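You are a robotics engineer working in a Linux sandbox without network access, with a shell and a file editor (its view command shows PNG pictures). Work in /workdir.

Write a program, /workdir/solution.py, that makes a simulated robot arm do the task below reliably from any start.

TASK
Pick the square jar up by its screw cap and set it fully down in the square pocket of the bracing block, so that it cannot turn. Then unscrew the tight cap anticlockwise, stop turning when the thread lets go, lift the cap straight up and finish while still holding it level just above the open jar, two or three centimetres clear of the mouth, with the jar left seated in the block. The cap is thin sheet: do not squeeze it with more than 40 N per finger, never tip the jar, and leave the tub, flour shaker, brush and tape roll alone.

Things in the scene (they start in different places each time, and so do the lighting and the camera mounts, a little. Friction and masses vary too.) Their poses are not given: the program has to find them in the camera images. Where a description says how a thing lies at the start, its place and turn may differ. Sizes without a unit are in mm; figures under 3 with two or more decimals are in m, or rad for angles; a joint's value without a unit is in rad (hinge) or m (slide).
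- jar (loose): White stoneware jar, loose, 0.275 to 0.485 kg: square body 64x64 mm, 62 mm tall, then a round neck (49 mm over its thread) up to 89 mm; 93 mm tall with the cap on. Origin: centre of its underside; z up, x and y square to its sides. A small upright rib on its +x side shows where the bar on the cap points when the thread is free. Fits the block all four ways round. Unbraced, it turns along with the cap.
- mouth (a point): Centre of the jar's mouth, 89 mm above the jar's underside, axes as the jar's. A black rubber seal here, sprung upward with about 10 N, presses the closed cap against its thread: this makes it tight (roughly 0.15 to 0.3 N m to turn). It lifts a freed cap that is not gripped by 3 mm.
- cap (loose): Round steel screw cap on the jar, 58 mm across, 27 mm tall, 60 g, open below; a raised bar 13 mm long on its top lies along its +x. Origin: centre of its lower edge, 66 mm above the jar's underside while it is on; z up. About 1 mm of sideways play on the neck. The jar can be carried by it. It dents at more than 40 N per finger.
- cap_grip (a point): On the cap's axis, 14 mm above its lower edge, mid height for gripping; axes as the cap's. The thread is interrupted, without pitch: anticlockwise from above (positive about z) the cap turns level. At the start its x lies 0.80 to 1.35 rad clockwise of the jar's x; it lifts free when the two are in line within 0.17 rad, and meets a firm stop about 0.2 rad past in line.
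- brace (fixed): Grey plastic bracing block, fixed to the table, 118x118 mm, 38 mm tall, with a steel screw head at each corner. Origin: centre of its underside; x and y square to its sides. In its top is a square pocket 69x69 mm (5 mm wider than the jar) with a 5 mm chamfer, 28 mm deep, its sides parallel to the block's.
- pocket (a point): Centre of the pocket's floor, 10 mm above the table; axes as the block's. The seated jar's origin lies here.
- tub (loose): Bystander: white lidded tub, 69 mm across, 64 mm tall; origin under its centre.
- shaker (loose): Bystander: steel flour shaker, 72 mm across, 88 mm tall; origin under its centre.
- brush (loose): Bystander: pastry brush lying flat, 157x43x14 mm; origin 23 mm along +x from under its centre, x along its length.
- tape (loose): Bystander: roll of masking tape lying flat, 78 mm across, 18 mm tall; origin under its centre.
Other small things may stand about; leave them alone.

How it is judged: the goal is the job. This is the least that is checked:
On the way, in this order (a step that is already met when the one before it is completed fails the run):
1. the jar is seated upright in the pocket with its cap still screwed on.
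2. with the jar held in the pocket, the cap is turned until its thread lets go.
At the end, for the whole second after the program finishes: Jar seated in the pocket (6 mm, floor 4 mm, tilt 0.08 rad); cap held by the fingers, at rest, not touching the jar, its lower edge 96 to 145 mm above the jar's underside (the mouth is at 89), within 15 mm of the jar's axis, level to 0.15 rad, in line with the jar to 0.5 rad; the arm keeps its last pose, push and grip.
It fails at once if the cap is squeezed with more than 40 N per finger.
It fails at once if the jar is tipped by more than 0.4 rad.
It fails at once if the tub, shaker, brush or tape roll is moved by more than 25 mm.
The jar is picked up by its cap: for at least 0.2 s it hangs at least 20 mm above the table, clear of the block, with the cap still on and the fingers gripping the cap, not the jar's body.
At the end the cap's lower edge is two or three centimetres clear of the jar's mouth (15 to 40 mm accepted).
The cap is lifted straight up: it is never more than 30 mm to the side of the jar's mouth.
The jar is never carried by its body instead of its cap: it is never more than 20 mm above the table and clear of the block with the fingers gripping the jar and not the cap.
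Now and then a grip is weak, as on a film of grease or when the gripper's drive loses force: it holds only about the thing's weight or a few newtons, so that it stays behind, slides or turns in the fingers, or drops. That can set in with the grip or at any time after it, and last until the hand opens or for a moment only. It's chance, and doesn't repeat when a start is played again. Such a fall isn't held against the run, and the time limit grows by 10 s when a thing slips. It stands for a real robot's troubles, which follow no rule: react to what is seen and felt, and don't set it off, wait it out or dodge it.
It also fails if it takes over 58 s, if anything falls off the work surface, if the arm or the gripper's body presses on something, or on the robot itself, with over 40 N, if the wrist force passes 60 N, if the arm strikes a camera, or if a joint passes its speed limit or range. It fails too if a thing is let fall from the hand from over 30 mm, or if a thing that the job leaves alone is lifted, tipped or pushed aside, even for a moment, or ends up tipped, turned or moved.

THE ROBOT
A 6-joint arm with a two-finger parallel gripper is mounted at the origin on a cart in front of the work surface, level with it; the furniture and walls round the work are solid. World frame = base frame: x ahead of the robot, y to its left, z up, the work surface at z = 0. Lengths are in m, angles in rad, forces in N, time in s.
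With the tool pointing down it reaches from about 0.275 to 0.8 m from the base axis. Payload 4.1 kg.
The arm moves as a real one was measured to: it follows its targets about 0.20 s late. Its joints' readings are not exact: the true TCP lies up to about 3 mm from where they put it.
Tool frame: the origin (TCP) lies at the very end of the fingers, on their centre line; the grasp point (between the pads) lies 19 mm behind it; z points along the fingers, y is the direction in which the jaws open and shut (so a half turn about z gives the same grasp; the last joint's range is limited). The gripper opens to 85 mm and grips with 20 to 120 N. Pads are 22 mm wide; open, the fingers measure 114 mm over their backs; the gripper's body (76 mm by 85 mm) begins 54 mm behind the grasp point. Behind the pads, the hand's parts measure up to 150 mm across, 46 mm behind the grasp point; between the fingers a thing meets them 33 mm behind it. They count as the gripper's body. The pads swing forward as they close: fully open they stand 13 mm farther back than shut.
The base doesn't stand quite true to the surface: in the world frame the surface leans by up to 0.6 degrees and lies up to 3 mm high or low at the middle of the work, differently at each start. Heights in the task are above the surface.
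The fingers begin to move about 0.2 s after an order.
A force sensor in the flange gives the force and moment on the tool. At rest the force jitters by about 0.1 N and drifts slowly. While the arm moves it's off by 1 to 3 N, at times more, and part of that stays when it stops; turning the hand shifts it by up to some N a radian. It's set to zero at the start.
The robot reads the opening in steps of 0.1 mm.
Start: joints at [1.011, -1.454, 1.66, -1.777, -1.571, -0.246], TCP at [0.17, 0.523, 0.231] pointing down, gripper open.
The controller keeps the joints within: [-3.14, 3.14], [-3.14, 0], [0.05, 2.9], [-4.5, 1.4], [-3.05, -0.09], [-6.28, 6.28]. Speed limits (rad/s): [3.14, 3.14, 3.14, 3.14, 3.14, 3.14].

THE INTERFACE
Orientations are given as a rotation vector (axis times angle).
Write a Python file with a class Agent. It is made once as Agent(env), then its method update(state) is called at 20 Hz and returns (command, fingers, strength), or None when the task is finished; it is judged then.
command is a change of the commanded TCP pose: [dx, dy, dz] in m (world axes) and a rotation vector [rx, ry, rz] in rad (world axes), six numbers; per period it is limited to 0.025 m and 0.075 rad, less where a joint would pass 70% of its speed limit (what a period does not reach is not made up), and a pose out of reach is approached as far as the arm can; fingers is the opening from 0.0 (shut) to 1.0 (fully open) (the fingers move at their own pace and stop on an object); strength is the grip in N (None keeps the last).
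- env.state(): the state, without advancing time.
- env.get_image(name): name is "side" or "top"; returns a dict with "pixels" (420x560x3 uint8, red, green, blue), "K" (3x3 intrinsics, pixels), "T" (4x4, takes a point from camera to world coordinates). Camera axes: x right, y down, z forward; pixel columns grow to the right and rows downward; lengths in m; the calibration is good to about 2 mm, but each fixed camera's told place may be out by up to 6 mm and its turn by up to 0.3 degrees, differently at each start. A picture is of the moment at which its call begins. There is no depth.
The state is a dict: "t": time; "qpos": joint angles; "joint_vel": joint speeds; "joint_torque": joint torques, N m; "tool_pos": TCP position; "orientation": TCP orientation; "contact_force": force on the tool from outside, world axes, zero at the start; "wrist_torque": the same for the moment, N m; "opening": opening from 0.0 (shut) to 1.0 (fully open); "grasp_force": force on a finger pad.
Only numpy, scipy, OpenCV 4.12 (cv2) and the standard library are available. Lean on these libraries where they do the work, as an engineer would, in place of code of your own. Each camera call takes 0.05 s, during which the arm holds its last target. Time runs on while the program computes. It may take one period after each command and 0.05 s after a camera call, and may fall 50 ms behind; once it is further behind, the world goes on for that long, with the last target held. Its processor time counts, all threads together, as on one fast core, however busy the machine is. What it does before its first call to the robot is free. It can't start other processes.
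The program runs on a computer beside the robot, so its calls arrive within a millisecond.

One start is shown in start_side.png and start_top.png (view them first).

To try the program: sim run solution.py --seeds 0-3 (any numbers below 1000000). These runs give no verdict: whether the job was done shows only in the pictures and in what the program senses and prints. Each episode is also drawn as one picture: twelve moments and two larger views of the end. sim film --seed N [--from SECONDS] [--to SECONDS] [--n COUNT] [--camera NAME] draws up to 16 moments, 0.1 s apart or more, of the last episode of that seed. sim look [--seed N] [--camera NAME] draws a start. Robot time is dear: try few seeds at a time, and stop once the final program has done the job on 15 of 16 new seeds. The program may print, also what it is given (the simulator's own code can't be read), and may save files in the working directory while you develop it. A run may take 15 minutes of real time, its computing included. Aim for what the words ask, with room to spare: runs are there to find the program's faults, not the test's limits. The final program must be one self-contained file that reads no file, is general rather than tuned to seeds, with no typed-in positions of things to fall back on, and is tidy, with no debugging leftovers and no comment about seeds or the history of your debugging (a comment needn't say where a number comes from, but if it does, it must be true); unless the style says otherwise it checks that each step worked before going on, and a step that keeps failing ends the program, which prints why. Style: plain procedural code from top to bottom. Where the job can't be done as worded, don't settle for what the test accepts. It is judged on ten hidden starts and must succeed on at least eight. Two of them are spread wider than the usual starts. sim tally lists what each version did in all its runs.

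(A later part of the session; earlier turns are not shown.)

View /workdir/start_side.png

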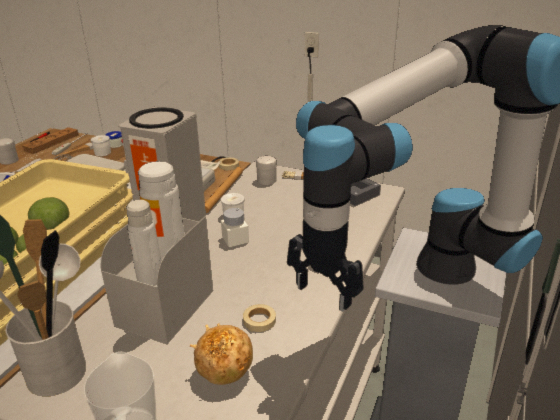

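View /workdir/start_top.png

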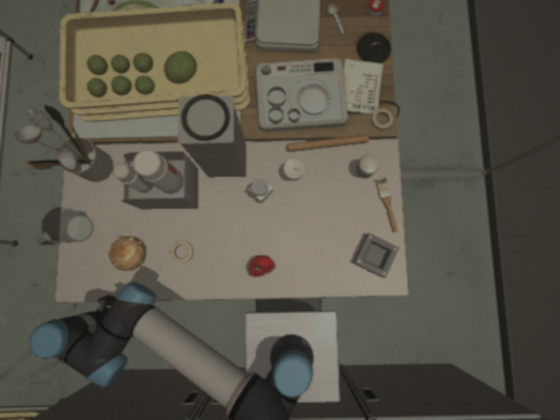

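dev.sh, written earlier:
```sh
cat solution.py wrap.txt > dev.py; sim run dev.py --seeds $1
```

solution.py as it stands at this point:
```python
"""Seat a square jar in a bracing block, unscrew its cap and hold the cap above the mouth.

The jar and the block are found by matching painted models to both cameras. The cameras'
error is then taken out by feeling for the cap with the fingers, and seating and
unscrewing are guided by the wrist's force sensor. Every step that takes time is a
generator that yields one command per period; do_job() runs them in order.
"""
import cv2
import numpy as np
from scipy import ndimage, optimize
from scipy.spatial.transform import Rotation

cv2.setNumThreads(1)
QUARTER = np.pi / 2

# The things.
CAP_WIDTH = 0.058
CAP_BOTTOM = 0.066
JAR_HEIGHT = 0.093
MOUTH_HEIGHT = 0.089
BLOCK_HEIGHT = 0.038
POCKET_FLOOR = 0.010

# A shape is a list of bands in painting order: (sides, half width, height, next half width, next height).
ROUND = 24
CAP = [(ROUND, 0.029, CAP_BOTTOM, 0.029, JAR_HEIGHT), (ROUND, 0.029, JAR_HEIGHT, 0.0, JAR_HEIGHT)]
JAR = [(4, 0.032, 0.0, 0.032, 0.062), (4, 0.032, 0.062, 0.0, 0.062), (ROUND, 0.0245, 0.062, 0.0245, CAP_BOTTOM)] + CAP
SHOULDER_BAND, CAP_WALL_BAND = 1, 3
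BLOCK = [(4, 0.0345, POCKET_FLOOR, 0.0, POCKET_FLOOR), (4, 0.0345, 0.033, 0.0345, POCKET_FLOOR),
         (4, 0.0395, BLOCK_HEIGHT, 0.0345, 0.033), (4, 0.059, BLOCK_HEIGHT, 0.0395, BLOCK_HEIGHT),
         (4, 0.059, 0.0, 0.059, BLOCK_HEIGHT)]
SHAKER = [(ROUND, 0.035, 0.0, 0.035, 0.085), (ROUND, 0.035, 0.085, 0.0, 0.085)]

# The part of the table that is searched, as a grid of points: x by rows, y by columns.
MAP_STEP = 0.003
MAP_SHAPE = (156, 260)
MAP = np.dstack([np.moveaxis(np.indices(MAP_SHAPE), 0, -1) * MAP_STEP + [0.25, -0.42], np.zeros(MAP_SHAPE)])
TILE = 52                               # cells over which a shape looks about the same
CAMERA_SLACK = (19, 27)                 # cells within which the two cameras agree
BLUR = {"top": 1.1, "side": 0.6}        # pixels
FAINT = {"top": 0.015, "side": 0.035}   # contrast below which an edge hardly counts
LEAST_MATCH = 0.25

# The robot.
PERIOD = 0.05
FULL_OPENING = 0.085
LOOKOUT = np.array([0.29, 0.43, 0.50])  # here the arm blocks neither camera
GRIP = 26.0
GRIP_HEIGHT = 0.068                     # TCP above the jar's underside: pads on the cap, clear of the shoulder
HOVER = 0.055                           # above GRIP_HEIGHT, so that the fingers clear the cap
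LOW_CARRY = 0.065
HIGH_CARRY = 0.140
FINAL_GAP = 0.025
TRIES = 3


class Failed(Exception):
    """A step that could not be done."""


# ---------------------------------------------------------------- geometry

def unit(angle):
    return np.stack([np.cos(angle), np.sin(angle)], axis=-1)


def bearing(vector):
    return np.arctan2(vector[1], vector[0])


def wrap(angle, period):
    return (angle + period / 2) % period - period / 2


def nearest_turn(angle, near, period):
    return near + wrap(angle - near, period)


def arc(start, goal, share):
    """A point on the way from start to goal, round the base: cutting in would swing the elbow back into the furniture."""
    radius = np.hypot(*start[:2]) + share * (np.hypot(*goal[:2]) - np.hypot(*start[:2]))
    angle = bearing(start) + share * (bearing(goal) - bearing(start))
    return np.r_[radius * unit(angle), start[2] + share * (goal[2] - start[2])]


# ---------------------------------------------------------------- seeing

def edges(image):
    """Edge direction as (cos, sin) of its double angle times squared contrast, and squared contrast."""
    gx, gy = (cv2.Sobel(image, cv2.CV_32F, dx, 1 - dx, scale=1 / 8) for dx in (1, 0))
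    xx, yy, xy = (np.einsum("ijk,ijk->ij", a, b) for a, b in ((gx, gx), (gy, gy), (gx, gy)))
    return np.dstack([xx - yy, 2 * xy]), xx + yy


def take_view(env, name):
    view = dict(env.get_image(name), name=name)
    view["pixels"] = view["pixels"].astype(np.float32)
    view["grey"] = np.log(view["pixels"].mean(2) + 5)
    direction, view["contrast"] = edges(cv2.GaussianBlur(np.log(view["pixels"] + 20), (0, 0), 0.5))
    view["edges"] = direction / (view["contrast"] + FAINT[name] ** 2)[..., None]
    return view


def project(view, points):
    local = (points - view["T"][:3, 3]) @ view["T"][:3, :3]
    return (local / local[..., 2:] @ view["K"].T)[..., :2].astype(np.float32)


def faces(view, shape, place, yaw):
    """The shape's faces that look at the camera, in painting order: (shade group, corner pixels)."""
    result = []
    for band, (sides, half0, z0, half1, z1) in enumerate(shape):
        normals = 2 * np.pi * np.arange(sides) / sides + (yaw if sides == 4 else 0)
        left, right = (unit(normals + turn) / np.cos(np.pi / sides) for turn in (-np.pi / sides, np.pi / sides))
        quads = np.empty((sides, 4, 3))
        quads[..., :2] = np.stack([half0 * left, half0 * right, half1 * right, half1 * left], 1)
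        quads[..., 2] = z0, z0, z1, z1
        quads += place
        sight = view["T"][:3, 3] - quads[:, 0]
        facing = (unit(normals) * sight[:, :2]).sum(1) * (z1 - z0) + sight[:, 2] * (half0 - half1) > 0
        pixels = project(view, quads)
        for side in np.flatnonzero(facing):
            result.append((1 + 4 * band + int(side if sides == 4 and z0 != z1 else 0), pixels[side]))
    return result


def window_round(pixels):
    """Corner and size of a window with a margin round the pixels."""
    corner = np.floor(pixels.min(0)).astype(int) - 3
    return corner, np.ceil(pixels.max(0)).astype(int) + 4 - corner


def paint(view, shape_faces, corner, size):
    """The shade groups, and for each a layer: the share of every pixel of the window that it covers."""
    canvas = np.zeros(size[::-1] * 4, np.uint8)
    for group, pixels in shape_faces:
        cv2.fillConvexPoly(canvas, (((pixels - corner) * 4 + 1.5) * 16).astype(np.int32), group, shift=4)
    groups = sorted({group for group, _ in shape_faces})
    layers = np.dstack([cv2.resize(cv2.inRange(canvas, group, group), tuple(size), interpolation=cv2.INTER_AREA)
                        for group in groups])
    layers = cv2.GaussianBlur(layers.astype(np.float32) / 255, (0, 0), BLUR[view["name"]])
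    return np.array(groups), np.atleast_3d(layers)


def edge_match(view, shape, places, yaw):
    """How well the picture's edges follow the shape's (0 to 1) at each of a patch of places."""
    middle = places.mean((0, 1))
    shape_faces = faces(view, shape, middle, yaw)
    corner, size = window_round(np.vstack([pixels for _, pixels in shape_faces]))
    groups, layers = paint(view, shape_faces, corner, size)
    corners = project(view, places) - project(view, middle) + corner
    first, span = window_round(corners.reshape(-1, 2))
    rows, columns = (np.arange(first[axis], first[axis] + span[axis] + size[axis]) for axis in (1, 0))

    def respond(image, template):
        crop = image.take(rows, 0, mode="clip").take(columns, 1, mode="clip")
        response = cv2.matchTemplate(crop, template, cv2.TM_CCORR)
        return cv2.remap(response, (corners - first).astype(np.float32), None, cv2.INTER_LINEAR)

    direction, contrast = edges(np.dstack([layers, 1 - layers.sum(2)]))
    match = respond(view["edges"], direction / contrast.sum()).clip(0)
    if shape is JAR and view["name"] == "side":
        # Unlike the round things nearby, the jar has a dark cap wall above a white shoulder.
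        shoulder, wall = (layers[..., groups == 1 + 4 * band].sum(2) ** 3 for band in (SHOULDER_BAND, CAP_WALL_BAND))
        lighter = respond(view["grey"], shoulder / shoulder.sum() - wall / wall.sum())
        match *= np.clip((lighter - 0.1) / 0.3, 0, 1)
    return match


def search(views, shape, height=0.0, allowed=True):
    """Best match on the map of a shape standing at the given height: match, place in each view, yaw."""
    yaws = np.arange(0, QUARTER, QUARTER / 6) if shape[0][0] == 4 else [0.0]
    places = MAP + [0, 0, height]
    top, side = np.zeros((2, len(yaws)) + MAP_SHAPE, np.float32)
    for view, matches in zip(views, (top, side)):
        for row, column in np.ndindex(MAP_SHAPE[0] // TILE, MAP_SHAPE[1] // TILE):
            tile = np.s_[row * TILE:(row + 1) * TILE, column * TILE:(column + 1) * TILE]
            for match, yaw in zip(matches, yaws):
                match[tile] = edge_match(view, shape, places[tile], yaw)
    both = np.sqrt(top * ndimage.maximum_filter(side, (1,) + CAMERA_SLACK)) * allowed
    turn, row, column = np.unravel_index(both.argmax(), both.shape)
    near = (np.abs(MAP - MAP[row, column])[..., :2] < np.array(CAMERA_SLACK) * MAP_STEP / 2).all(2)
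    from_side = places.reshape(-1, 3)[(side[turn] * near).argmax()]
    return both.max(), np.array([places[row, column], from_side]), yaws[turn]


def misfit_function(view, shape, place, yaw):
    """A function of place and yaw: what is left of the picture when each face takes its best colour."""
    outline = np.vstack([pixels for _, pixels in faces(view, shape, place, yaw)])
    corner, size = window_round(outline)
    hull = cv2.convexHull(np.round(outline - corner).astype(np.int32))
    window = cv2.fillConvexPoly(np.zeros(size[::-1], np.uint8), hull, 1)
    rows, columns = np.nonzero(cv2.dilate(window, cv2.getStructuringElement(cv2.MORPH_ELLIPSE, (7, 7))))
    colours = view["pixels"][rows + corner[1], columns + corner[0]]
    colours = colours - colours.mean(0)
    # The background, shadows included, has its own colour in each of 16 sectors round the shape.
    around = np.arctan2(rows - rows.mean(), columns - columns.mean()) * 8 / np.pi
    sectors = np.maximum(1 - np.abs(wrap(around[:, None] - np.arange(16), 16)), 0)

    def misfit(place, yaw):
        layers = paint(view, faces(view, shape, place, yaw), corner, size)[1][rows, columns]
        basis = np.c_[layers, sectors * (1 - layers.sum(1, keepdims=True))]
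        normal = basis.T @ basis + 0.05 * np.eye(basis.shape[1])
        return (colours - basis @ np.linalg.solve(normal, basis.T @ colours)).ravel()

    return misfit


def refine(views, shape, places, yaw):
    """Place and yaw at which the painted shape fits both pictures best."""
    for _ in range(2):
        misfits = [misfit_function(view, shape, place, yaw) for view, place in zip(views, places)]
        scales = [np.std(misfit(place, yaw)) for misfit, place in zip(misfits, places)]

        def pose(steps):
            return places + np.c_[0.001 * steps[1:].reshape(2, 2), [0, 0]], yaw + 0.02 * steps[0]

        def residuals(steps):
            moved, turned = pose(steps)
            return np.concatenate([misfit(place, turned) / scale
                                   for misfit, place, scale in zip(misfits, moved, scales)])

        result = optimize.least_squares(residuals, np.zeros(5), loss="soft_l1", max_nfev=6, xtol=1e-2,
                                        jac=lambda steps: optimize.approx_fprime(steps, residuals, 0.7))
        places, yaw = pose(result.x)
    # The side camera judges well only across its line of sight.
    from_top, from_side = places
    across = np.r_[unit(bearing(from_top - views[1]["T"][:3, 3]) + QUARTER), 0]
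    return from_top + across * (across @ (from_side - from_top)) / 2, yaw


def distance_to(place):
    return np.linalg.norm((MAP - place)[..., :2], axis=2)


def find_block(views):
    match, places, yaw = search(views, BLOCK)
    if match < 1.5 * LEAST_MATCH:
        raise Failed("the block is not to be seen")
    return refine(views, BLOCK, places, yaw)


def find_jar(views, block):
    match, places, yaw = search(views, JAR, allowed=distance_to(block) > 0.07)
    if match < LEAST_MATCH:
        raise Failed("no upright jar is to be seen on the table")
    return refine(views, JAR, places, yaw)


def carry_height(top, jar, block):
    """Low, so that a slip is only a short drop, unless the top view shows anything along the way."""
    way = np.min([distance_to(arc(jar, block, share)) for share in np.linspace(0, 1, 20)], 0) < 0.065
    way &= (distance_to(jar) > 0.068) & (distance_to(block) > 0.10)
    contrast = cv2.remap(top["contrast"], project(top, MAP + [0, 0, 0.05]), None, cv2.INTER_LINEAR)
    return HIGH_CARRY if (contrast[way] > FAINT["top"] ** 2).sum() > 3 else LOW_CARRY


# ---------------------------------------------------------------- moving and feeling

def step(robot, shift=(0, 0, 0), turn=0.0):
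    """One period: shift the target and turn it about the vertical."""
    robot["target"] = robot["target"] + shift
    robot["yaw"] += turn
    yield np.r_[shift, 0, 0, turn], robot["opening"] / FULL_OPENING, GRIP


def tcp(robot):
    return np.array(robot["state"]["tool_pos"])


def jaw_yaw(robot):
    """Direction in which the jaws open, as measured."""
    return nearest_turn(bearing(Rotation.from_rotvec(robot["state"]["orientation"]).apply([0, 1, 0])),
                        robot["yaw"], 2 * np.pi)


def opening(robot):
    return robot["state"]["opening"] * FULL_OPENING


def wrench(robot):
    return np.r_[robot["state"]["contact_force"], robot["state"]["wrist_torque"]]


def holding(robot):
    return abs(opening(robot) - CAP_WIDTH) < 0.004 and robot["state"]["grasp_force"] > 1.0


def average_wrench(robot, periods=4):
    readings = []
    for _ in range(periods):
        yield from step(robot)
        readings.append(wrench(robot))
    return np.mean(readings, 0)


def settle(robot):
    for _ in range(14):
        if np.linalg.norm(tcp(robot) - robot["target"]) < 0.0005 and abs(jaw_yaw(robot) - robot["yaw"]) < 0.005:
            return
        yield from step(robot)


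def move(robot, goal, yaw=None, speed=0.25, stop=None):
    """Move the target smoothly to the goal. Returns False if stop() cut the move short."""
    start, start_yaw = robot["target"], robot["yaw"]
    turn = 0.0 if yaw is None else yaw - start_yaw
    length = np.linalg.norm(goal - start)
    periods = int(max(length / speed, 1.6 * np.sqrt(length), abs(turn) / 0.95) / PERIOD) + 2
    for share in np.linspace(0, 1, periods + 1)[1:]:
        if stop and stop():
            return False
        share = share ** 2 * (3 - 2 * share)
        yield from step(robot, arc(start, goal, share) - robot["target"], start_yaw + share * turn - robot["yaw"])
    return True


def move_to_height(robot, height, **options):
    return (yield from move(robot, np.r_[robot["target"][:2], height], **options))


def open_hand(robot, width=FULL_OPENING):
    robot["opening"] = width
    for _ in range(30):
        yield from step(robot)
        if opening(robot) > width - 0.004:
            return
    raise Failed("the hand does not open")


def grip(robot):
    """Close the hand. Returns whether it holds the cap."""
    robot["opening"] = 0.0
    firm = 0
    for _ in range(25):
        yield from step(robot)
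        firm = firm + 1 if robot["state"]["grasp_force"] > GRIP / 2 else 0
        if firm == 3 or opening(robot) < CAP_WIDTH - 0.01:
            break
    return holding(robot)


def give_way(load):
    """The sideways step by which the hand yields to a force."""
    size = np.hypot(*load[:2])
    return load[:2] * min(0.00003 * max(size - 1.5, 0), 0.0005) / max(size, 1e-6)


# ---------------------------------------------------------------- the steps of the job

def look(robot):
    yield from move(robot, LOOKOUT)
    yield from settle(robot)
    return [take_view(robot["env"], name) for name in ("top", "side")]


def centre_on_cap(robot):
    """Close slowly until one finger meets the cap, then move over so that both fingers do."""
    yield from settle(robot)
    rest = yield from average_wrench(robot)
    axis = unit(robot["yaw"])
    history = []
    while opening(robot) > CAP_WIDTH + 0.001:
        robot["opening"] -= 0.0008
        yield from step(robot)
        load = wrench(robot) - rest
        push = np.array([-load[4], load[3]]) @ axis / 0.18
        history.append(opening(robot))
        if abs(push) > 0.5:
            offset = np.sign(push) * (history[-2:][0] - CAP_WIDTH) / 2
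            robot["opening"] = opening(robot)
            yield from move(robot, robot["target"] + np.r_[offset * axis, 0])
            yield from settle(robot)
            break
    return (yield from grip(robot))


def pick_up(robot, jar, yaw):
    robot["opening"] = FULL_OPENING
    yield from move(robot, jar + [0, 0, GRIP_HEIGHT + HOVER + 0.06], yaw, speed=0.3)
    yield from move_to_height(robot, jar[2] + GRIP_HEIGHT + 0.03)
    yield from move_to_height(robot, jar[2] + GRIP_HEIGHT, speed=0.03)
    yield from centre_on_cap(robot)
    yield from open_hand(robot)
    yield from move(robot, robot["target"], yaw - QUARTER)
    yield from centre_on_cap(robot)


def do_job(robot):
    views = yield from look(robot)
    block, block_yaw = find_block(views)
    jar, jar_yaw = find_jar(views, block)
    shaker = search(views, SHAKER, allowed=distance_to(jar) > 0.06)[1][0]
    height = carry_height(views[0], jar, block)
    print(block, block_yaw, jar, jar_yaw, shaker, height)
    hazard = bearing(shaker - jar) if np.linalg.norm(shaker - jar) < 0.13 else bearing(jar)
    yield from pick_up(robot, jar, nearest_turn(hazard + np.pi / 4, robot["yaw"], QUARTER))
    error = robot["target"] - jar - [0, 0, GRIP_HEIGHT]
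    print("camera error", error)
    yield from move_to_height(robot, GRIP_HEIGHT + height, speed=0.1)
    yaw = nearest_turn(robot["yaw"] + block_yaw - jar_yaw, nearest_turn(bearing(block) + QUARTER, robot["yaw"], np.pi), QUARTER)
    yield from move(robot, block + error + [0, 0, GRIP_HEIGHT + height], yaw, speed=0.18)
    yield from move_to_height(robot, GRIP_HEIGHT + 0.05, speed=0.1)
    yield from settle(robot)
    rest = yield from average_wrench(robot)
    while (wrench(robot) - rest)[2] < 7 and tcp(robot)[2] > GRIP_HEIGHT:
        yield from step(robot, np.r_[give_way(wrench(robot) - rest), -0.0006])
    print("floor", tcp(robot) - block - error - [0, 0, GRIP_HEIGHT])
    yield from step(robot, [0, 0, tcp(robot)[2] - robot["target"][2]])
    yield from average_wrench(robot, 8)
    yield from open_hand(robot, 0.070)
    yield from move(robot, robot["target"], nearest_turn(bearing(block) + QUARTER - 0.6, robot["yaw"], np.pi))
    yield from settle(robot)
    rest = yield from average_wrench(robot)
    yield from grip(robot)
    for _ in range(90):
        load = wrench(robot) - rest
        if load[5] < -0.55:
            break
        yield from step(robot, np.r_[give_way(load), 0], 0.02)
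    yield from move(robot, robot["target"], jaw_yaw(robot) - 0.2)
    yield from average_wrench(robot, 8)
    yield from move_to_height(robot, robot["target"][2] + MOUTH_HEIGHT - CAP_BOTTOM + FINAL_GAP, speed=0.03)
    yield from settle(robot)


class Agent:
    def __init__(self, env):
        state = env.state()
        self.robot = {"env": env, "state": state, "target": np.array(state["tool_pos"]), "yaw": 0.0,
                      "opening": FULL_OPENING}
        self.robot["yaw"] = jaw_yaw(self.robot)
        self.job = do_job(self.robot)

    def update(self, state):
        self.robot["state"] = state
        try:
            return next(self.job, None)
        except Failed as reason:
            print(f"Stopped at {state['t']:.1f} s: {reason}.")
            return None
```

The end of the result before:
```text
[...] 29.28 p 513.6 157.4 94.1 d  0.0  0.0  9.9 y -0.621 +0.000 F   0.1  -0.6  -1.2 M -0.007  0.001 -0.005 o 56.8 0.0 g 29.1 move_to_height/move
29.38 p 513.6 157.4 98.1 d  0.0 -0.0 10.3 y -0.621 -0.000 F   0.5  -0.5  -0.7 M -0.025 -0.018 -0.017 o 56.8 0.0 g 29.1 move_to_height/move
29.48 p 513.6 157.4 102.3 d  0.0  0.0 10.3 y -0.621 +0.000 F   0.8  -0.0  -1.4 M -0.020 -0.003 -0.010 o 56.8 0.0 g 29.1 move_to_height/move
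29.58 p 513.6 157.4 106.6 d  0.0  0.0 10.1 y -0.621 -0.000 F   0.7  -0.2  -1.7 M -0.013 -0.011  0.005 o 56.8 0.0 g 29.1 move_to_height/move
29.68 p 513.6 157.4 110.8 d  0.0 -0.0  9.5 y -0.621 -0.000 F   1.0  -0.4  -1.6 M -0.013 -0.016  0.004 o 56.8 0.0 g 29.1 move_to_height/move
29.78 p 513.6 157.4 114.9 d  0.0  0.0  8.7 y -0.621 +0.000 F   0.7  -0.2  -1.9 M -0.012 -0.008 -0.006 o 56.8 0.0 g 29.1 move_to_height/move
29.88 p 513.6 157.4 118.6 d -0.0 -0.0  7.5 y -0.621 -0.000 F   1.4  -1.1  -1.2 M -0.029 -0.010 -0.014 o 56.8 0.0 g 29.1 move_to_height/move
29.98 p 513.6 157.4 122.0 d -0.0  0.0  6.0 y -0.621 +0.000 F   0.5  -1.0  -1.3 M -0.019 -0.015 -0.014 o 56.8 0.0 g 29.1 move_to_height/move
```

```bash
cd /workdir; python3 -c "
import pickle,cv2,numpy as np
d=pickle.load(open('logs/001.pkl','rb'))
cv2.imwrite('v.png',cv2.resize(d['ims'][-2][2]['pixels'][150:300,170:330,::-1],None,fx=6,fy=6,interpolation=cv2.INTER_CUBIC))"
```

View /workdir/v.png

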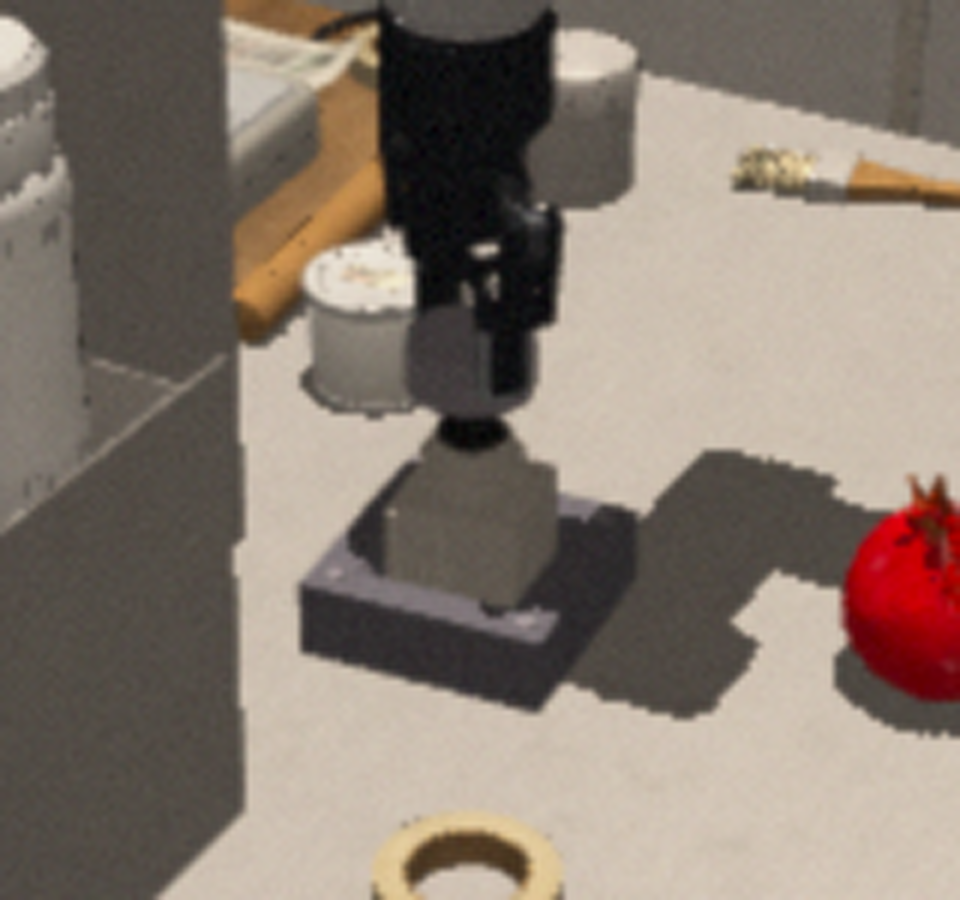

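```bash
cd /workdir; python3 - <<'E'
s=open('solution.py').read()
a=s.index("def distance_to(place)"); b=s.index("class Agent:")
new='''def distance_to(place):
    return np.linalg.norm((MAP - place)[..., :2], axis=2)


def find_block(views):
    match, places, yaw = search(views, BLOCK)
    if match < LEAST_MATCH[1]:
        raise Failed("the block is not to be seen")
    return refine(views, BLOCK, places, yaw)


def find_jar(views, block, left_at):
    """The jar on the table, or near where the hand last had it, which may be on the block."""
    if left_at is None:
        height, allowed = 0.0, distance_to(block) > 0.07
    elif np.hypot(*(left_at - block)[:2]) < 0.05:
        height, allowed = (POCKET_FLOOR + BLOCK_HEIGHT) / 2, distance_to(block) < 0.07
    else:
        height, allowed = 0.0, (distance_to(block) > 0.07) & (distance_to(left_at) < 0.12)
    match, places, yaw = search(views, JAR, height, allowed)
    if match < LEAST_MATCH[0]:
        raise Failed("no upright jar is to be seen")
    return refine(views, JAR, places, yaw)


def find_obstacles(views, block, jar):
    """Map of what may be in the hand's way: the shaker, and anything large that is not table-coloured."""
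    colours = cv2.remap(np.log(views[0]["pixels"] + 20), project(views[0], MAP), None, cv2.INTER_LINEAR)
    odd = np.abs(colours - np.median(colours, (0, 1))).max(2) > 0.15
    odd &= (distance_to(block) > 0.065) & (distance_to(jar) > 0.05)
    shaker = search(views, SHAKER, allowed=distance_to(jar) > 0.06)[1][0]
    return ndimage.binary_opening(odd, np.ones((21, 21))) | (distance_to(shaker) < 0.036)


def roomy_direction(obstacles, place):
    """The jaw direction with most room: across the line to what is near, or else across the line to the base."""
    weights = np.maximum(0.11 - distance_to(place)[obstacles], 0)
    crowding = weights @ unit(2 * bearing((MAP[obstacles] - place).T)) + 0.1 * unit(2 * bearing(place))
    return bearing(crowding) / 2 + QUARTER


def carry_height(top, jar, block):
    """Low, so that a slip is only a short drop, unless the top view shows anything along the way."""
    way = np.min([distance_to(arc(jar, block, share)) for share in np.linspace(0, 1, 20)], 0) < 0.065
    way &= (distance_to(jar) > 0.068) & (distance_to(block) > 0.10)
    contrast = cv2.remap(top["contrast"], project(top, MAP + [0, 0, 0.05]), None, cv2.INTER_LINEAR)
    return HIGH_CARRY if (contrast[way] > FAINT["top"] ** 2).sum() > 3 else LOW_CARRY


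# ---------------------------------------------------------------- moving and feeling

def tcp(robot):
    return np.array(robot["state"]["tool_pos"])


def jaw_yaw(robot):
    """Direction in which the jaws open, as measured."""
    jaws = Rotation.from_rotvec(robot["state"]["orientation"]).apply([0, 1, 0])
    return nearest_turn(bearing(jaws), robot["yaw"], 2 * np.pi)


def opening(robot):
    return robot["state"]["opening"] * FULL_OPENING


def wrench(robot):
    return np.r_[robot["state"]["contact_force"], robot["state"]["wrist_torque"]]


def sideways_push(load):
    """Level force on the fingers, from its moment at the wrist, which is far less noisy."""
    return np.array([-load[4], load[3]]) / WRIST_TO_PADS


def give_way(load):
    """One period's sideways step by which the hand yields to a push."""
    push = sideways_push(load)
    size = np.hypot(*push) + 1e-9
    return push / size * np.clip(0.00004 * (size - 1.0), 0, 0.0004)


def holding(robot):
    return abs(opening(robot) - CAP_WIDTH) < 0.005 and robot["state"]["grasp_force"] > 0.1


def step(robot, shift=(0, 0, 0), turn=0.0):
    """One period: shift the target and turn it about the vertical."""
    robot["target"] = robot["target"] + shift
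    robot["yaw"] += turn
    yield np.r_[shift, 0, 0, turn], robot["opening"] / FULL_OPENING, GRIP


def settle(robot):
    """Wait for the arm to reach its target."""
    for _ in range(14):
        if np.linalg.norm(tcp(robot) - robot["target"]) < 0.0007 and abs(jaw_yaw(robot) - robot["yaw"]) < 0.01:
            return
        yield from step(robot)


def resting_wrench(robot):
    yield from settle(robot)
    readings = []
    for _ in range(4):
        yield from step(robot)
        readings.append(wrench(robot))
    return np.mean(readings, 0)


def move(robot, goal, yaw=None, speed=0.25, loaded=False):
    """Move the target smoothly to the goal. If loaded, stops and returns False when the hand loses the cap."""
    start, start_yaw = robot["target"], robot["yaw"]
    turn = 0.0 if yaw is None else yaw - start_yaw
    length = np.linalg.norm(goal - start)
    periods = int(max(length / speed, 1.6 * np.sqrt(length), abs(turn) / 0.95) / PERIOD) + 2
    for share in np.linspace(0, 1, periods + 1)[1:]:
        share = share ** 2 * (3 - 2 * share)
        yield from step(robot, arc(start, goal, share) - robot["target"], start_yaw + share * turn - robot["yaw"])
        if loaded and not holding(robot):
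            return False
    return True


def move_to_height(robot, height, **options):
    return (yield from move(robot, np.r_[robot["target"][:2], height], **options))


def press_down(robot, lowest, patience=1):
    """Creep down, yielding sideways and in turn. Returns whether something stopped the hand above `lowest`."""
    rest = yield from resting_wrench(robot)
    blocked = []
    for _ in range(160):
        load = wrench(robot) - rest
        if load[2] > TOUCH:
            blocked.append(tcp(robot)[2])
            drop = tcp(robot)[2] - 0.0003 - robot["target"][2]
        else:
            drop = max(-0.0008, lowest - robot["target"][2])
        turn = 0.06 * (load[5] - np.clip(load[5], -0.04, 0.04))
        yield from step(robot, np.r_[give_way(load), drop], np.clip(turn, -0.01, 0.01))
        if len(blocked) > patience and blocked[-1 - patience] - blocked[-1] < 0.0003:
            return True
        if tcp(robot)[2] < lowest + 0.001:
            return False
    return True


def set_opening(robot, width):
    robot["opening"] = width
    for _ in range(30):
        yield from step(robot)
        if abs(opening(robot) - width) < 0.004:
            return
    raise Failed("the fingers do not move as told")


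def grip(robot):
    """Close the hand. Returns whether it holds the cap."""
    robot["opening"] = 0.0
    firm = 0
    for _ in range(20):
        yield from step(robot)
        firm = firm + 1 if robot["state"]["grasp_force"] > GRIP / 2 else 0
        if firm == 3 or opening(robot) < CAP_WIDTH - 0.01:
            break
    return holding(robot)


# ---------------------------------------------------------------- the steps of the job

def look(robot):
    robot["opening"] = FULL_OPENING
    if robot["target"][2] < TRAVEL_HEIGHT:
        yield from set_opening(robot, FULL_OPENING)
        yield from move_to_height(robot, TRAVEL_HEIGHT)
    yield from move(robot, LOOKOUT, speed=0.35)
    yield from settle(robot)
    return [take_view(robot["env"], name) for name in ("top", "side")]


def feel_jar_height(robot):
    """Touch the cap's top with shut fingers. Returns the height of the underside of a jar on or in the block."""
    yield from set_opening(robot, 0.0)
    yield from move_to_height(robot, BLOCK_HEIGHT + JAR_HEIGHT + 0.012)
    if not (yield from press_down(robot, JAR_HEIGHT - 0.005)):
        raise Failed("the jar is not standing where it was seen")
    height = tcp(robot)[2] - JAR_HEIGHT
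    yield from move_to_height(robot, tcp(robot)[2] + 0.008)
    yield from set_opening(robot, FULL_OPENING)
    return height


def straddle_cap(robot, jar_height):
    """Lower the open fingers on either side of the cap; if one lands on it, try further over."""
    for sidestep in (0.0, 0.008, -0.016):
        yield from move(robot, robot["target"] + np.r_[sidestep * unit(robot["yaw"]), 0])
        if not (yield from press_down(robot, jar_height + GRIP_HEIGHT)):
            return
        yield from move_to_height(robot, jar_height + JAR_HEIGHT)
    raise Failed("the fingers do not get round the cap")


def centre_on_cap(robot, direction):
    """Close slowly until one finger meets the cap, then move along `direction` until the cap is midway."""
    rest = yield from resting_wrench(robot)
    jaws = unit(robot["yaw"])
    while opening(robot) > CAP_WIDTH + 0.001:
        if robot["opening"] < CAP_WIDTH - 0.015:
            raise Failed("the fingers do not close")
        robot["opening"] -= 0.0009
        yield from step(robot)
        push = sideways_push(wrench(robot) - rest) @ jaws
        if abs(push) > 0.4:
            offset = np.sign(push) * (opening(robot) - CAP_WIDTH) / 2
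            robot["opening"] = opening(robot)
            yield from move(robot, robot["target"] + np.r_[offset * direction / (direction @ jaws), 0])
            yield from settle(robot)
            return


def take_cap(robot, jar_height):
    """Centre the hand on the cap along two jaw directions and grip. Returns whether it holds the cap."""
    first = robot["yaw"]
    yield from straddle_cap(robot, jar_height)
    yield from centre_on_cap(robot, unit(first))
    yield from set_opening(robot, FULL_OPENING)
    yield from move(robot, robot["target"], first + FEELING_TURN)
    yield from centre_on_cap(robot, unit(first + QUARTER))
    return (yield from grip(robot))


def carry(robot, pocket, yaw, height):
    """Lift the jar and bring it just over the pocket. Returns whether the hand still has it."""
    return ((yield from move_to_height(robot, GRIP_HEIGHT + height, speed=0.1, loaded=True))
            and (yield from move(robot, np.r_[pocket, GRIP_HEIGHT + height], yaw, speed=0.18, loaded=True))
            and (yield from move_to_height(robot, GRIP_HEIGHT + LOW_CARRY - 0.005, speed=0.12, loaded=True)))


def seat_jar(robot, block_yaw):
    """Lower the jar to the pocket's floor, trying round about if it lands on the rim. Returns whether it is held."""
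    centre, yaw = robot["target"][:2], robot["yaw"]
    for reach, direction, turn in POCKET_SEARCH:
        if reach:
            yield from move_to_height(robot, max(tcp(robot)[2], GRIP_HEIGHT + BLOCK_HEIGHT) + 0.004)
            beside = centre + reach * unit(block_yaw + direction * QUARTER)
            yield from move(robot, np.r_[beside, robot["target"][2]], yaw + turn)
        yield from press_down(robot, GRIP_HEIGHT - 0.002, patience=8)
        if not holding(robot):
            return False
        if tcp(robot)[2] - GRIP_HEIGHT < SEATED_BELOW:
            return True
        print("The jar is on the pocket's rim; trying beside.")
    raise Failed("the jar does not go into the pocket")


def put_jar_in_pocket(robot):
    """Returns the jaw direction with most room at the block, with the hand round the seated jar's cap."""
    views = yield from look(robot)
    block, block_yaw = find_block(views)
    left_at = None
    for _ in range(TRIES):
        if left_at is not None:
            print("The jar is not in the hand; looking for it again.")
            views = yield from look(robot)
        jar, jar_yaw = find_jar(views, block, left_at)
        obstacles = find_obstacles(views, block, jar)
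        roomy = roomy_direction(obstacles, block)
        height = carry_height(views[0], jar, block)

        yaw = nearest_turn(roomy_direction(obstacles, jar) - FEELING_TURN / 2, robot["yaw"], np.pi)
        yield from move(robot, np.r_[jar[:2], TRAVEL_HEIGHT], yaw, speed=0.3)
        if jar[2] > 0:
            jar[2] = yield from feel_jar_height(robot)
        else:
            yield from move_to_height(robot, JAR_HEIGHT + 0.002)
        held = yield from take_cap(robot, jar[2])
        if held and 0 < jar[2] < SEATED_BELOW:
            return roomy

        # The hand is on the jar's axis, so the cameras' error is known and can be taken off the block's place too.
        pocket = (block + robot["target"] - jar)[:2]
        yaw = nearest_turn(robot["yaw"] + block_yaw - jar_yaw, nearest_turn(roomy, robot["yaw"], np.pi), QUARTER)
        if held and (yield from carry(robot, pocket, yaw, height)) and (yield from seat_jar(robot, block_yaw)):
            return roomy
        left_at = tcp(robot)
    raise Failed("the jar keeps slipping from the hand")


def regrip(robot, height, yaw):
    """Let go, and grip the cap afresh without pushing on it. Returns the empty hand's wrench, or None if no cap."""
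    yield from set_opening(robot, CAP_WIDTH + 0.016)
    yield from move(robot, np.r_[robot["target"][:2], height], yaw, speed=0.05)
    rest = yield from resting_wrench(robot)
    if not (yield from grip(robot)):
        return None
    # The pads swing forward as they close; pressing on the cap would mask the seal's push.
    load = (yield from resting_wrench(robot)) - rest
    yield from move_to_height(robot, height + np.clip(load[2] / STIFFNESS, 0, 0.0015))
    yield from resting_wrench(robot)
    return rest


def unscrew(robot, rest):
    """Turn anticlockwise until the seal pushes the cap up. Returns whether the thread let go."""
    start = jaw_yaw(robot)
    lifts = []
    while jaw_yaw(robot) - start < MOST_TURN and robot["yaw"] - start < MOST_TURN + 0.3 and holding(robot):
        yield from step(robot, np.r_[give_way(wrench(robot) - rest), 0], TURN_SPEED * PERIOD)
        load = wrench(robot) - rest
        lifts.append(load[2])
        if load[5] < -STOP_TORQUE:
            # The firm stop lies 0.2 rad past the middle of the gap in the thread.
            yield from step(robot, turn=max(jaw_yaw(robot) - robot["yaw"], -0.07))
            yield from move(robot, robot["target"], jaw_yaw(robot) - 0.2)
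            return True
        if len(lifts) > 8 and min(lifts[-3:]) > np.median(lifts[:-3]) + SEAL_PUSH:
            # The target leads the arm, which so comes to rest well inside the gap.
            return True
    return False


def lift_cap(robot, rest, height):
    """Lift straight up. Returns "free", "caught" if the jar comes along, or "lost" if the cap stays behind."""
    yield from settle(robot)
    yield from move_to_height(robot, height + 0.007, speed=0.02)
    load = (yield from resting_wrench(robot)) - rest
    if load[2] < -JAR_PULL and holding(robot):
        yield from press_down(robot, height)
        return "caught"
    yield from move_to_height(robot, height + MOUTH_HEIGHT - CAP_BOTTOM + FINAL_GAP, speed=0.04, loaded=True)
    yield from resting_wrench(robot)
    return "free" if holding(robot) else "lost"


def take_cap_off(robot, roomy):
    # If the jar has slid in the fingers, the hand's height is off, so it is kept to what the pocket allows.
    height = GRIP_HEIGHT + np.clip(tcp(robot)[2] - GRIP_HEIGHT, POCKET_FLOOR - 0.003, POCKET_FLOOR + 0.004)
    first_yaw = nearest_turn(roomy, robot["yaw"], np.pi) - 0.6
    outcome = None
    for _ in range(TRIES + 1):
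        rest = yield from regrip(robot, height, None if outcome == "lost" else first_yaw)
        if rest is None:
            raise Failed("the cap is not between the fingers")
        if outcome == "lost" or (yield from unscrew(robot, rest)):
            outcome = yield from lift_cap(robot, rest, height)
        else:
            outcome = "not turning"
        if outcome == "free":
            return
        print(f"The cap is {outcome}; gripping it again.")
    raise Failed("the cap does not come off")


def do_job(robot):
    roomy = yield from put_jar_in_pocket(robot)
    yield from take_cap_off(robot, roomy)
    print("The cap is off and held above the jar.")


'''
s=s[:a]+new+s[b:]
a=s.index("LEAST_MATCH = "); b=s.index("class Failed")
s=s[:a]+'''LEAST_JAR_MATCH = 0.25
LEAST_BLOCK_MATCH = 0.4

# The robot.
PERIOD = 0.05
FULL_OPENING = 0.085
WRIST_TO_PADS = 0.18
STIFFNESS = 11000.0                     # N/m, of the arm and fingers along the tool
LOOKOUT = np.array([0.29, 0.43, 0.50])  # here the arm blocks neither camera
TRAVEL_HEIGHT = 0.18

# The job.
GRIP = 26.0                             # the pads press some newtons harder than told; the cap takes 40
GRIP_HEIGHT = 0.068                     # TCP above the jar's underside: pads on the cap, clear of the shoulder
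FEELING_TURN = np.pi / 3                # between the two directions in which the cap is felt for
LOW_CARRY = 0.065
HIGH_CARRY = 0.140
TOUCH = 3.0
SEATED_BELOW = 0.025                    # a jar whose underside gets this low has passed the chamfer
# Places to try at the pocket: (distance from its centre, direction in quarter turns, extra turn).
POCKET_SEARCH = [(0, 0, 0), (0.007, 0.5, 0.08), (0.007, 2.5, -0.08), (0.007, 1.5, -0.08), (0.007, 3.5, 0.08),
                 (0.009, 0, -0.08), (0.009, 2, 0.08), (0.009, 1, 0.08), (0.009, 3, -0.08)]
TURN_SPEED = 0.4
MOST_TURN = 1.5                         # more than any start needs, with the jar's play in the pocket
SEAL_PUSH = 2.5                         # rise in upward force that shows the thread has let go
STOP_TORQUE = 0.55
JAR_PULL = 2.3                          # between the weight of the cap and that of cap and jar
FINAL_GAP = 0.025
TRIES = 3


'''+s[b:]
s=s.replace("LEAST_MATCH[0]","LEAST_JAR_MATCH").replace("LEAST_MATCH[1]","LEAST_BLOCK_MATCH")
open('solution.py','w').write(s)
E
cat >> wrap.txt <<'E'

def _spy(name):
    f = globals()[name]
    def g(*a, **k):
        r = f(*a, **k); print(name, r if name != 'search' else round(float(r[0]), 2)); return r
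    globals()[name] = g
for _n in ('search', 'refine', 'carry_height', 'roomy_direction'): _spy(_n)
E
cat > summ.py <<'E'
import pickle,sys,numpy as np,itertools
for i in sys.argv[1:]:
    d=pickle.load(open(f'logs/{int(i):03d}.pkl','rb')); print('== log',i)
    for k,g in itertools.groupby(d['log'],lambda e:'/'.join(x for x in e[0].split('/')[1:3] if x not in('move','settle','resting_wrench','move_to_height','set_opening'))):
        A=np.array([r for _,r in g]); r=A[-1]
        if k: print('%5.1f-%5.1f %-24s p %.1f %.1f %.1f dxy %5.1f %5.1f yaw %.2f (%+.2f) Fz %5.1f..%5.1f Mxy %.2f Mz %5.2f..%5.2f g %.1f o %.1f'%(A[0,0],r[0],k,*r[1:4]*1e3,*(r[4:6]-A[0,4:6])*1e3,r[7],r[7]-A[0,7],A[:,11].min(),A[:,11].max(),np.hypot(A[:,12],A[:,13]).max(),A[:,14].min(),A[:,14].max(),A[:,17].max(),r[15]*1e3))
E
sh dev.sh 2; sh dev.sh 14; python3 summ.py 2 3
```

```text
seed 2: ran (37.79 s, 0.59 s of it while the program computed)
  peaks (forces smoothed over 0.04 s; joint_speed as a share of its limit): {'wrist_N': 9.09, 'joint_speed': 0.4}
  printed:
    log 2
    search 0.76
    refine (array([ 0.4793, -0.1737,  0.    ]), np.float64(1.0817728772177497))
    search 0.5
    refine (array([0.5816, 0.1695, 0.    ]), np.float64(0.0972164327490382))
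    search 0.6
    roomy_direction 1.2230286784292592
    carry_height 0.14
    roomy_direction 2.6478716405151275
    The jar is on the pocket's rim; trying beside.
    The jar is on the pocket's rim; trying beside.
    The jar is on the pocket's rim; trying beside.
    The jar is on the pocket's rim; trying beside.
    The jar is on the pocket's rim; trying beside.
    The jar is on the pocket's rim; trying beside.
    The jar is on the pocket's rim; trying beside.
    The jar is on the pocket's rim; trying beside.
    The jar is on the pocket's rim; trying beside.
    Stopped at 36.4 s: the jar does not go into the pocket.
seed 2 drawn, picture: /workdir/pics/film_20_2.png
1 run
seed 14: ran (31.35 s, 1.0 s of it while the program computed)
  peaks (forces smoothed over 0.04 s; joint_speed as a share of its limit): {'wrist_N': 8.91, 'joint_speed': 0.48}
  printed:
    log 3
    search 0.65
    refine (array([0.5723, 0.1787, 0.    ]), np.float64(0.43926467899770444))
    search 0.59
    refine (array([ 0.4718, -0.12  ,  0.    ]), np.float64(0.017509787413358964))
    search 0.59
    roomy_direction 1.7558151153564834
    carry_height 0.14
    roomy_direction 1.3216711342518757
    The cap is off and held above the jar.
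seed 14 drawn, picture: /workdir/pics/film_21_14.png
1 run
== log 2
  0.0-  1.4 look                     p 289.8 430.4 499.3 dxy 119.2 -92.5 yaw -0.31 (-0.00) Fz  -2.8..  2.7 Mxy 0.12 Mz -0.02.. 0.01 g 0.0 o 85.0
  4.4-  6.8 take_cap/straddle_cap    p 581.6 169.5 69.4 dxy   0.0   0.0 yaw -1.02 (-0.00) Fz  -0.7..  1.1 Mxy 0.03 Mz -0.05..-0.01 g 0.0 o 85.0
  6.8-  8.8 take_cap/centre_on_cap   p 581.6 169.7 68.1 dxy  -0.5   0.8 yaw -1.02 (+0.00) Fz   0.1..  1.9 Mxy 0.16 Mz -0.05..-0.01 g 6.9 o 57.2
  8.9- 10.4 take_cap                 p 581.1 170.3 68.0 dxy   0.0   0.0 yaw -0.09 (+0.92) Fz  -0.8..  2.4 Mxy 0.24 Mz -0.04.. 0.02 g 27.3 o 85.0
 10.5- 12.5 take_cap/centre_on_cap   p 577.4 168.0 68.0 dxy  -4.5  -2.8 yaw 0.03 (+0.09) Fz  -0.3..  0.7 Mxy 0.10 Mz -0.02.. 0.03 g 0.2 o 67.1
 12.6- 12.9 take_cap/grip            p 576.9 167.6 68.3 dxy   0.0   0.0 yaw 0.03 (+0.00) Fz  -0.4..  7.1 Mxy 0.37 Mz -0.01.. 0.02 g 30.1 o 57.0
 13.0- 17.2 carry                    p 474.4 -175.7 148.1 dxy -102.3 -343.3 yaw 1.01 (+0.98) Fz  -5.4..  3.5 Mxy 0.19 Mz -0.01.. 0.05 g 29.8 o 57.0
 17.3- 20.0 seat_jar/press_down      p 474.5 -175.8 102.4 dxy  -0.1   0.0 yaw 1.01 (+0.00) Fz  -5.2..  7.4 Mxy 0.39 Mz  0.02.. 0.06 g 30.1 o 57.0
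 20.0- 20.4 seat_jar                 p 473.9 -175.0 107.8 dxy  -1.9   6.6 yaw 1.02 (+0.01) Fz  -4.3..  4.4 Mxy 0.38 Mz  0.02.. 0.05 g 29.9 o 57.0
 20.4- 21.9 seat_jar/press_down      p 472.5 -169.2 102.7 dxy  -0.1  -0.0 yaw 1.09 (+0.06) Fz  -4.6..  7.2 Mxy 0.34 Mz  0.01.. 0.07 g 30.1 o 57.0
 22.0- 22.4 seat_jar                 p 472.8 -171.1 108.6 dxy   4.1 -13.4 yaw 1.07 (-0.03) Fz  -3.9..  4.9 Mxy 0.32 Mz  0.01.. 0.05 g 29.9 o 57.0
 22.4- 24.0 seat_jar/press_down      p 476.5 -182.5 103.1 dxy  -0.3   0.2 yaw 0.93 (-0.11) Fz  -3.8..  9.6 Mxy 0.49 Mz  0.03.. 0.06 g 30.3 o 57.0
 24.0- 24.4 seat_jar                 p 474.5 -181.4 108.6 dxy  -8.4   4.4 yaw 0.93 (-0.00) Fz  -3.9..  7.4 Mxy 0.36 Mz  0.01.. 0.05 g 30.1 o 57.0
 24.5- 26.0 seat_jar/press_down      p 467.9 -177.8 102.7 dxy   0.0   0.1 yaw 0.93 (+0.00) Fz  -4.3..  7.7 Mxy 0.32 Mz  0.00.. 0.04 g 30.1 o 57.0
 26.0- 26.4 seat_jar                 p 469.7 -176.9 108.6 dxy  13.4   4.0 yaw 0.96 (+0.03) Fz  -4.4..  5.1 Mxy 0.35 Mz  0.02.. 0.04 g 29.9 o 57.0
 26.5- 28.0 seat_jar/press_down      p 481.1 -173.8 103.1 dxy  -0.4   0.2 yaw 1.09 (+0.11) Fz  -3.9..  9.9 Mxy 0.50 Mz  0.02.. 0.06 g 30.3 o 57.0
 28.1- 28.5 seat_jar                 p 480.1 -172.4 108.6 dxy  -2.0   5.7 yaw 1.07 (-0.03) Fz  -4.0..  7.5 Mxy 0.41 Mz  0.02.. 0.04 g 30.1 o 57.0
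 28.5- 30.0 seat_jar/press_down      p 478.7 -167.9 103.2 dxy  -0.3   0.2 yaw 0.93 (-0.11) Fz  -4.6..  9.8 Mxy 0.46 Mz  0.01.. 0.08 g 30.3 o 57.0
 30.1- 30.5 seat_jar                 p 476.1 -171.5 109.1 dxy  -8.2 -16.0 yaw 0.98 (+0.04) Fz  -5.1..  7.6 Mxy 0.37 Mz  0.02.. 0.07 g 30.1 o 57.0
 30.6- 32.1 seat_jar/press_down      p 470.3 -183.7 103.1 dxy  -0.2   0.2 yaw 1.09 (+0.09) Fz  -4.0..  9.5 Mxy 0.43 Mz -0.00.. 0.05 g 30.3 o 57.0
 32.2- 32.6 seat_jar                 p 469.2 -181.4 108.6 dxy  -3.5  12.0 yaw 1.09 (-0.00) Fz  -4.4..  6.0 Mxy 0.41 Mz  0.02.. 0.05 g 30.0 o 57.0
 32.6- 34.2 seat_jar/press_down      p 466.7 -171.7 102.6 dxy   0.1  -0.1 yaw 1.09 (+0.00) Fz  -4.3..  6.0 Mxy 0.41 Mz  0.00.. 0.06 g 30.0 o 57.0
 34.2- 34.7 seat_jar                 p 470.3 -173.5 109.0 dxy  15.8  -8.4 yaw 1.05 (-0.04) Fz  -5.1..  4.1 Mxy 0.29 Mz  0.00.. 0.05 g 29.8 o 57.0
 34.7- 36.3 seat_jar/press_down      p 482.3 -180.0 103.0 dxy  -0.4   0.2 yaw 0.93 (-0.09) Fz  -4.4..  9.3 Mxy 0.45 Mz  0.01.. 0.06 g 30.3 o 57.0
== log 3
  0.0-  1.4 look                     p 289.8 430.4 499.3 dxy 119.2 -92.5 yaw -0.31 (-0.00) Fz  -2.7..  1.7 Mxy 0.12 Mz -0.02.. 0.01 g 0.0 o 85.0
  5.3-  7.8 take_cap/straddle_cap    p 471.8 -120.0 69.4 dxy   0.0   0.0 yaw 0.80 (+0.00) Fz  -1.3..  0.7 Mxy 0.04 Mz -0.01.. 0.03 g 0.0 o 85.0
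  7.8-  9.3 take_cap/centre_on_cap   p 467.0 -125.0 68.0 dxy  -5.4  -5.5 yaw 0.80 (-0.00) Fz  -0.7..  1.6 Mxy 0.35 Mz -0.01.. 0.03 g 0.5 o 73.4
  9.4- 10.8 take_cap                 p 466.5 -125.5 68.0 dxy   0.0   0.0 yaw 1.72 (+0.92) Fz  -1.4..  0.7 Mxy 0.04 Mz -0.01.. 0.05 g 0.0 o 85.0
 10.9- 13.0 take_cap/centre_on_cap   p 469.3 -128.3 68.0 dxy   3.4  -3.3 yaw 1.85 (+0.09) Fz  -1.0..  0.8 Mxy 0.36 Mz  0.02.. 0.06 g 0.6 o 66.2
 13.1- 13.4 take_cap/grip            p 469.9 -128.9 68.2 dxy   0.0   0.0 yaw 1.85 (+0.00) Fz  -0.4..  4.4 Mxy 0.53 Mz  0.01.. 0.04 g 29.5 o 56.8
 13.4- 17.5 carry                    p 570.3 169.9 148.1 dxy 100.5 298.7 yaw 2.27 (+0.42) Fz  -5.2..  3.6 Mxy 0.31 Mz  0.01.. 0.05 g 29.4 o 56.8
 17.6- 21.8 seat_jar/press_down      p 570.4 169.9 77.9 dxy  -0.5   0.0 yaw 2.27 (-0.00) Fz  -4.7..  8.7 Mxy 0.77 Mz  0.01.. 0.06 g 29.9 o 56.8
 21.8- 23.8 regrip                   p 569.8 169.9 77.9 dxy   0.0  -0.0 yaw 1.16 (-1.11) Fz  -0.8..  4.1 Mxy 0.39 Mz  0.01.. 0.06 g 29.4 o 74.0
 23.9- 24.2 regrip/grip              p 570.0 170.0 78.2 dxy   0.0   0.0 yaw 1.16 (-0.00) Fz  -0.2..  3.6 Mxy 0.32 Mz  0.01.. 0.05 g 30.0 o 57.0
 24.3- 24.8 regrip                   p 570.0 169.9 78.3 dxy   0.0   0.0 yaw 1.16 (-0.00) Fz   0.2..  2.9 Mxy 0.33 Mz  0.04.. 0.07 g 29.9 o 57.0
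 24.8- 27.2 unscrew                  p 570.3 169.9 78.5 dxy   0.2   0.0 yaw 2.04 (+0.88) Fz  -0.5..  4.8 Mxy 0.37 Mz -0.10.. 0.05 g 30.1 o 57.0
 27.2- 29.9 lift_cap                 p 570.0 169.9 125.7 dxy   0.0   0.0 yaw 2.14 (+0.08) Fz  -1.8..  7.5 Mxy 0.49 Mz -0.02.. 0.05 g 30.3 o 57.0
```

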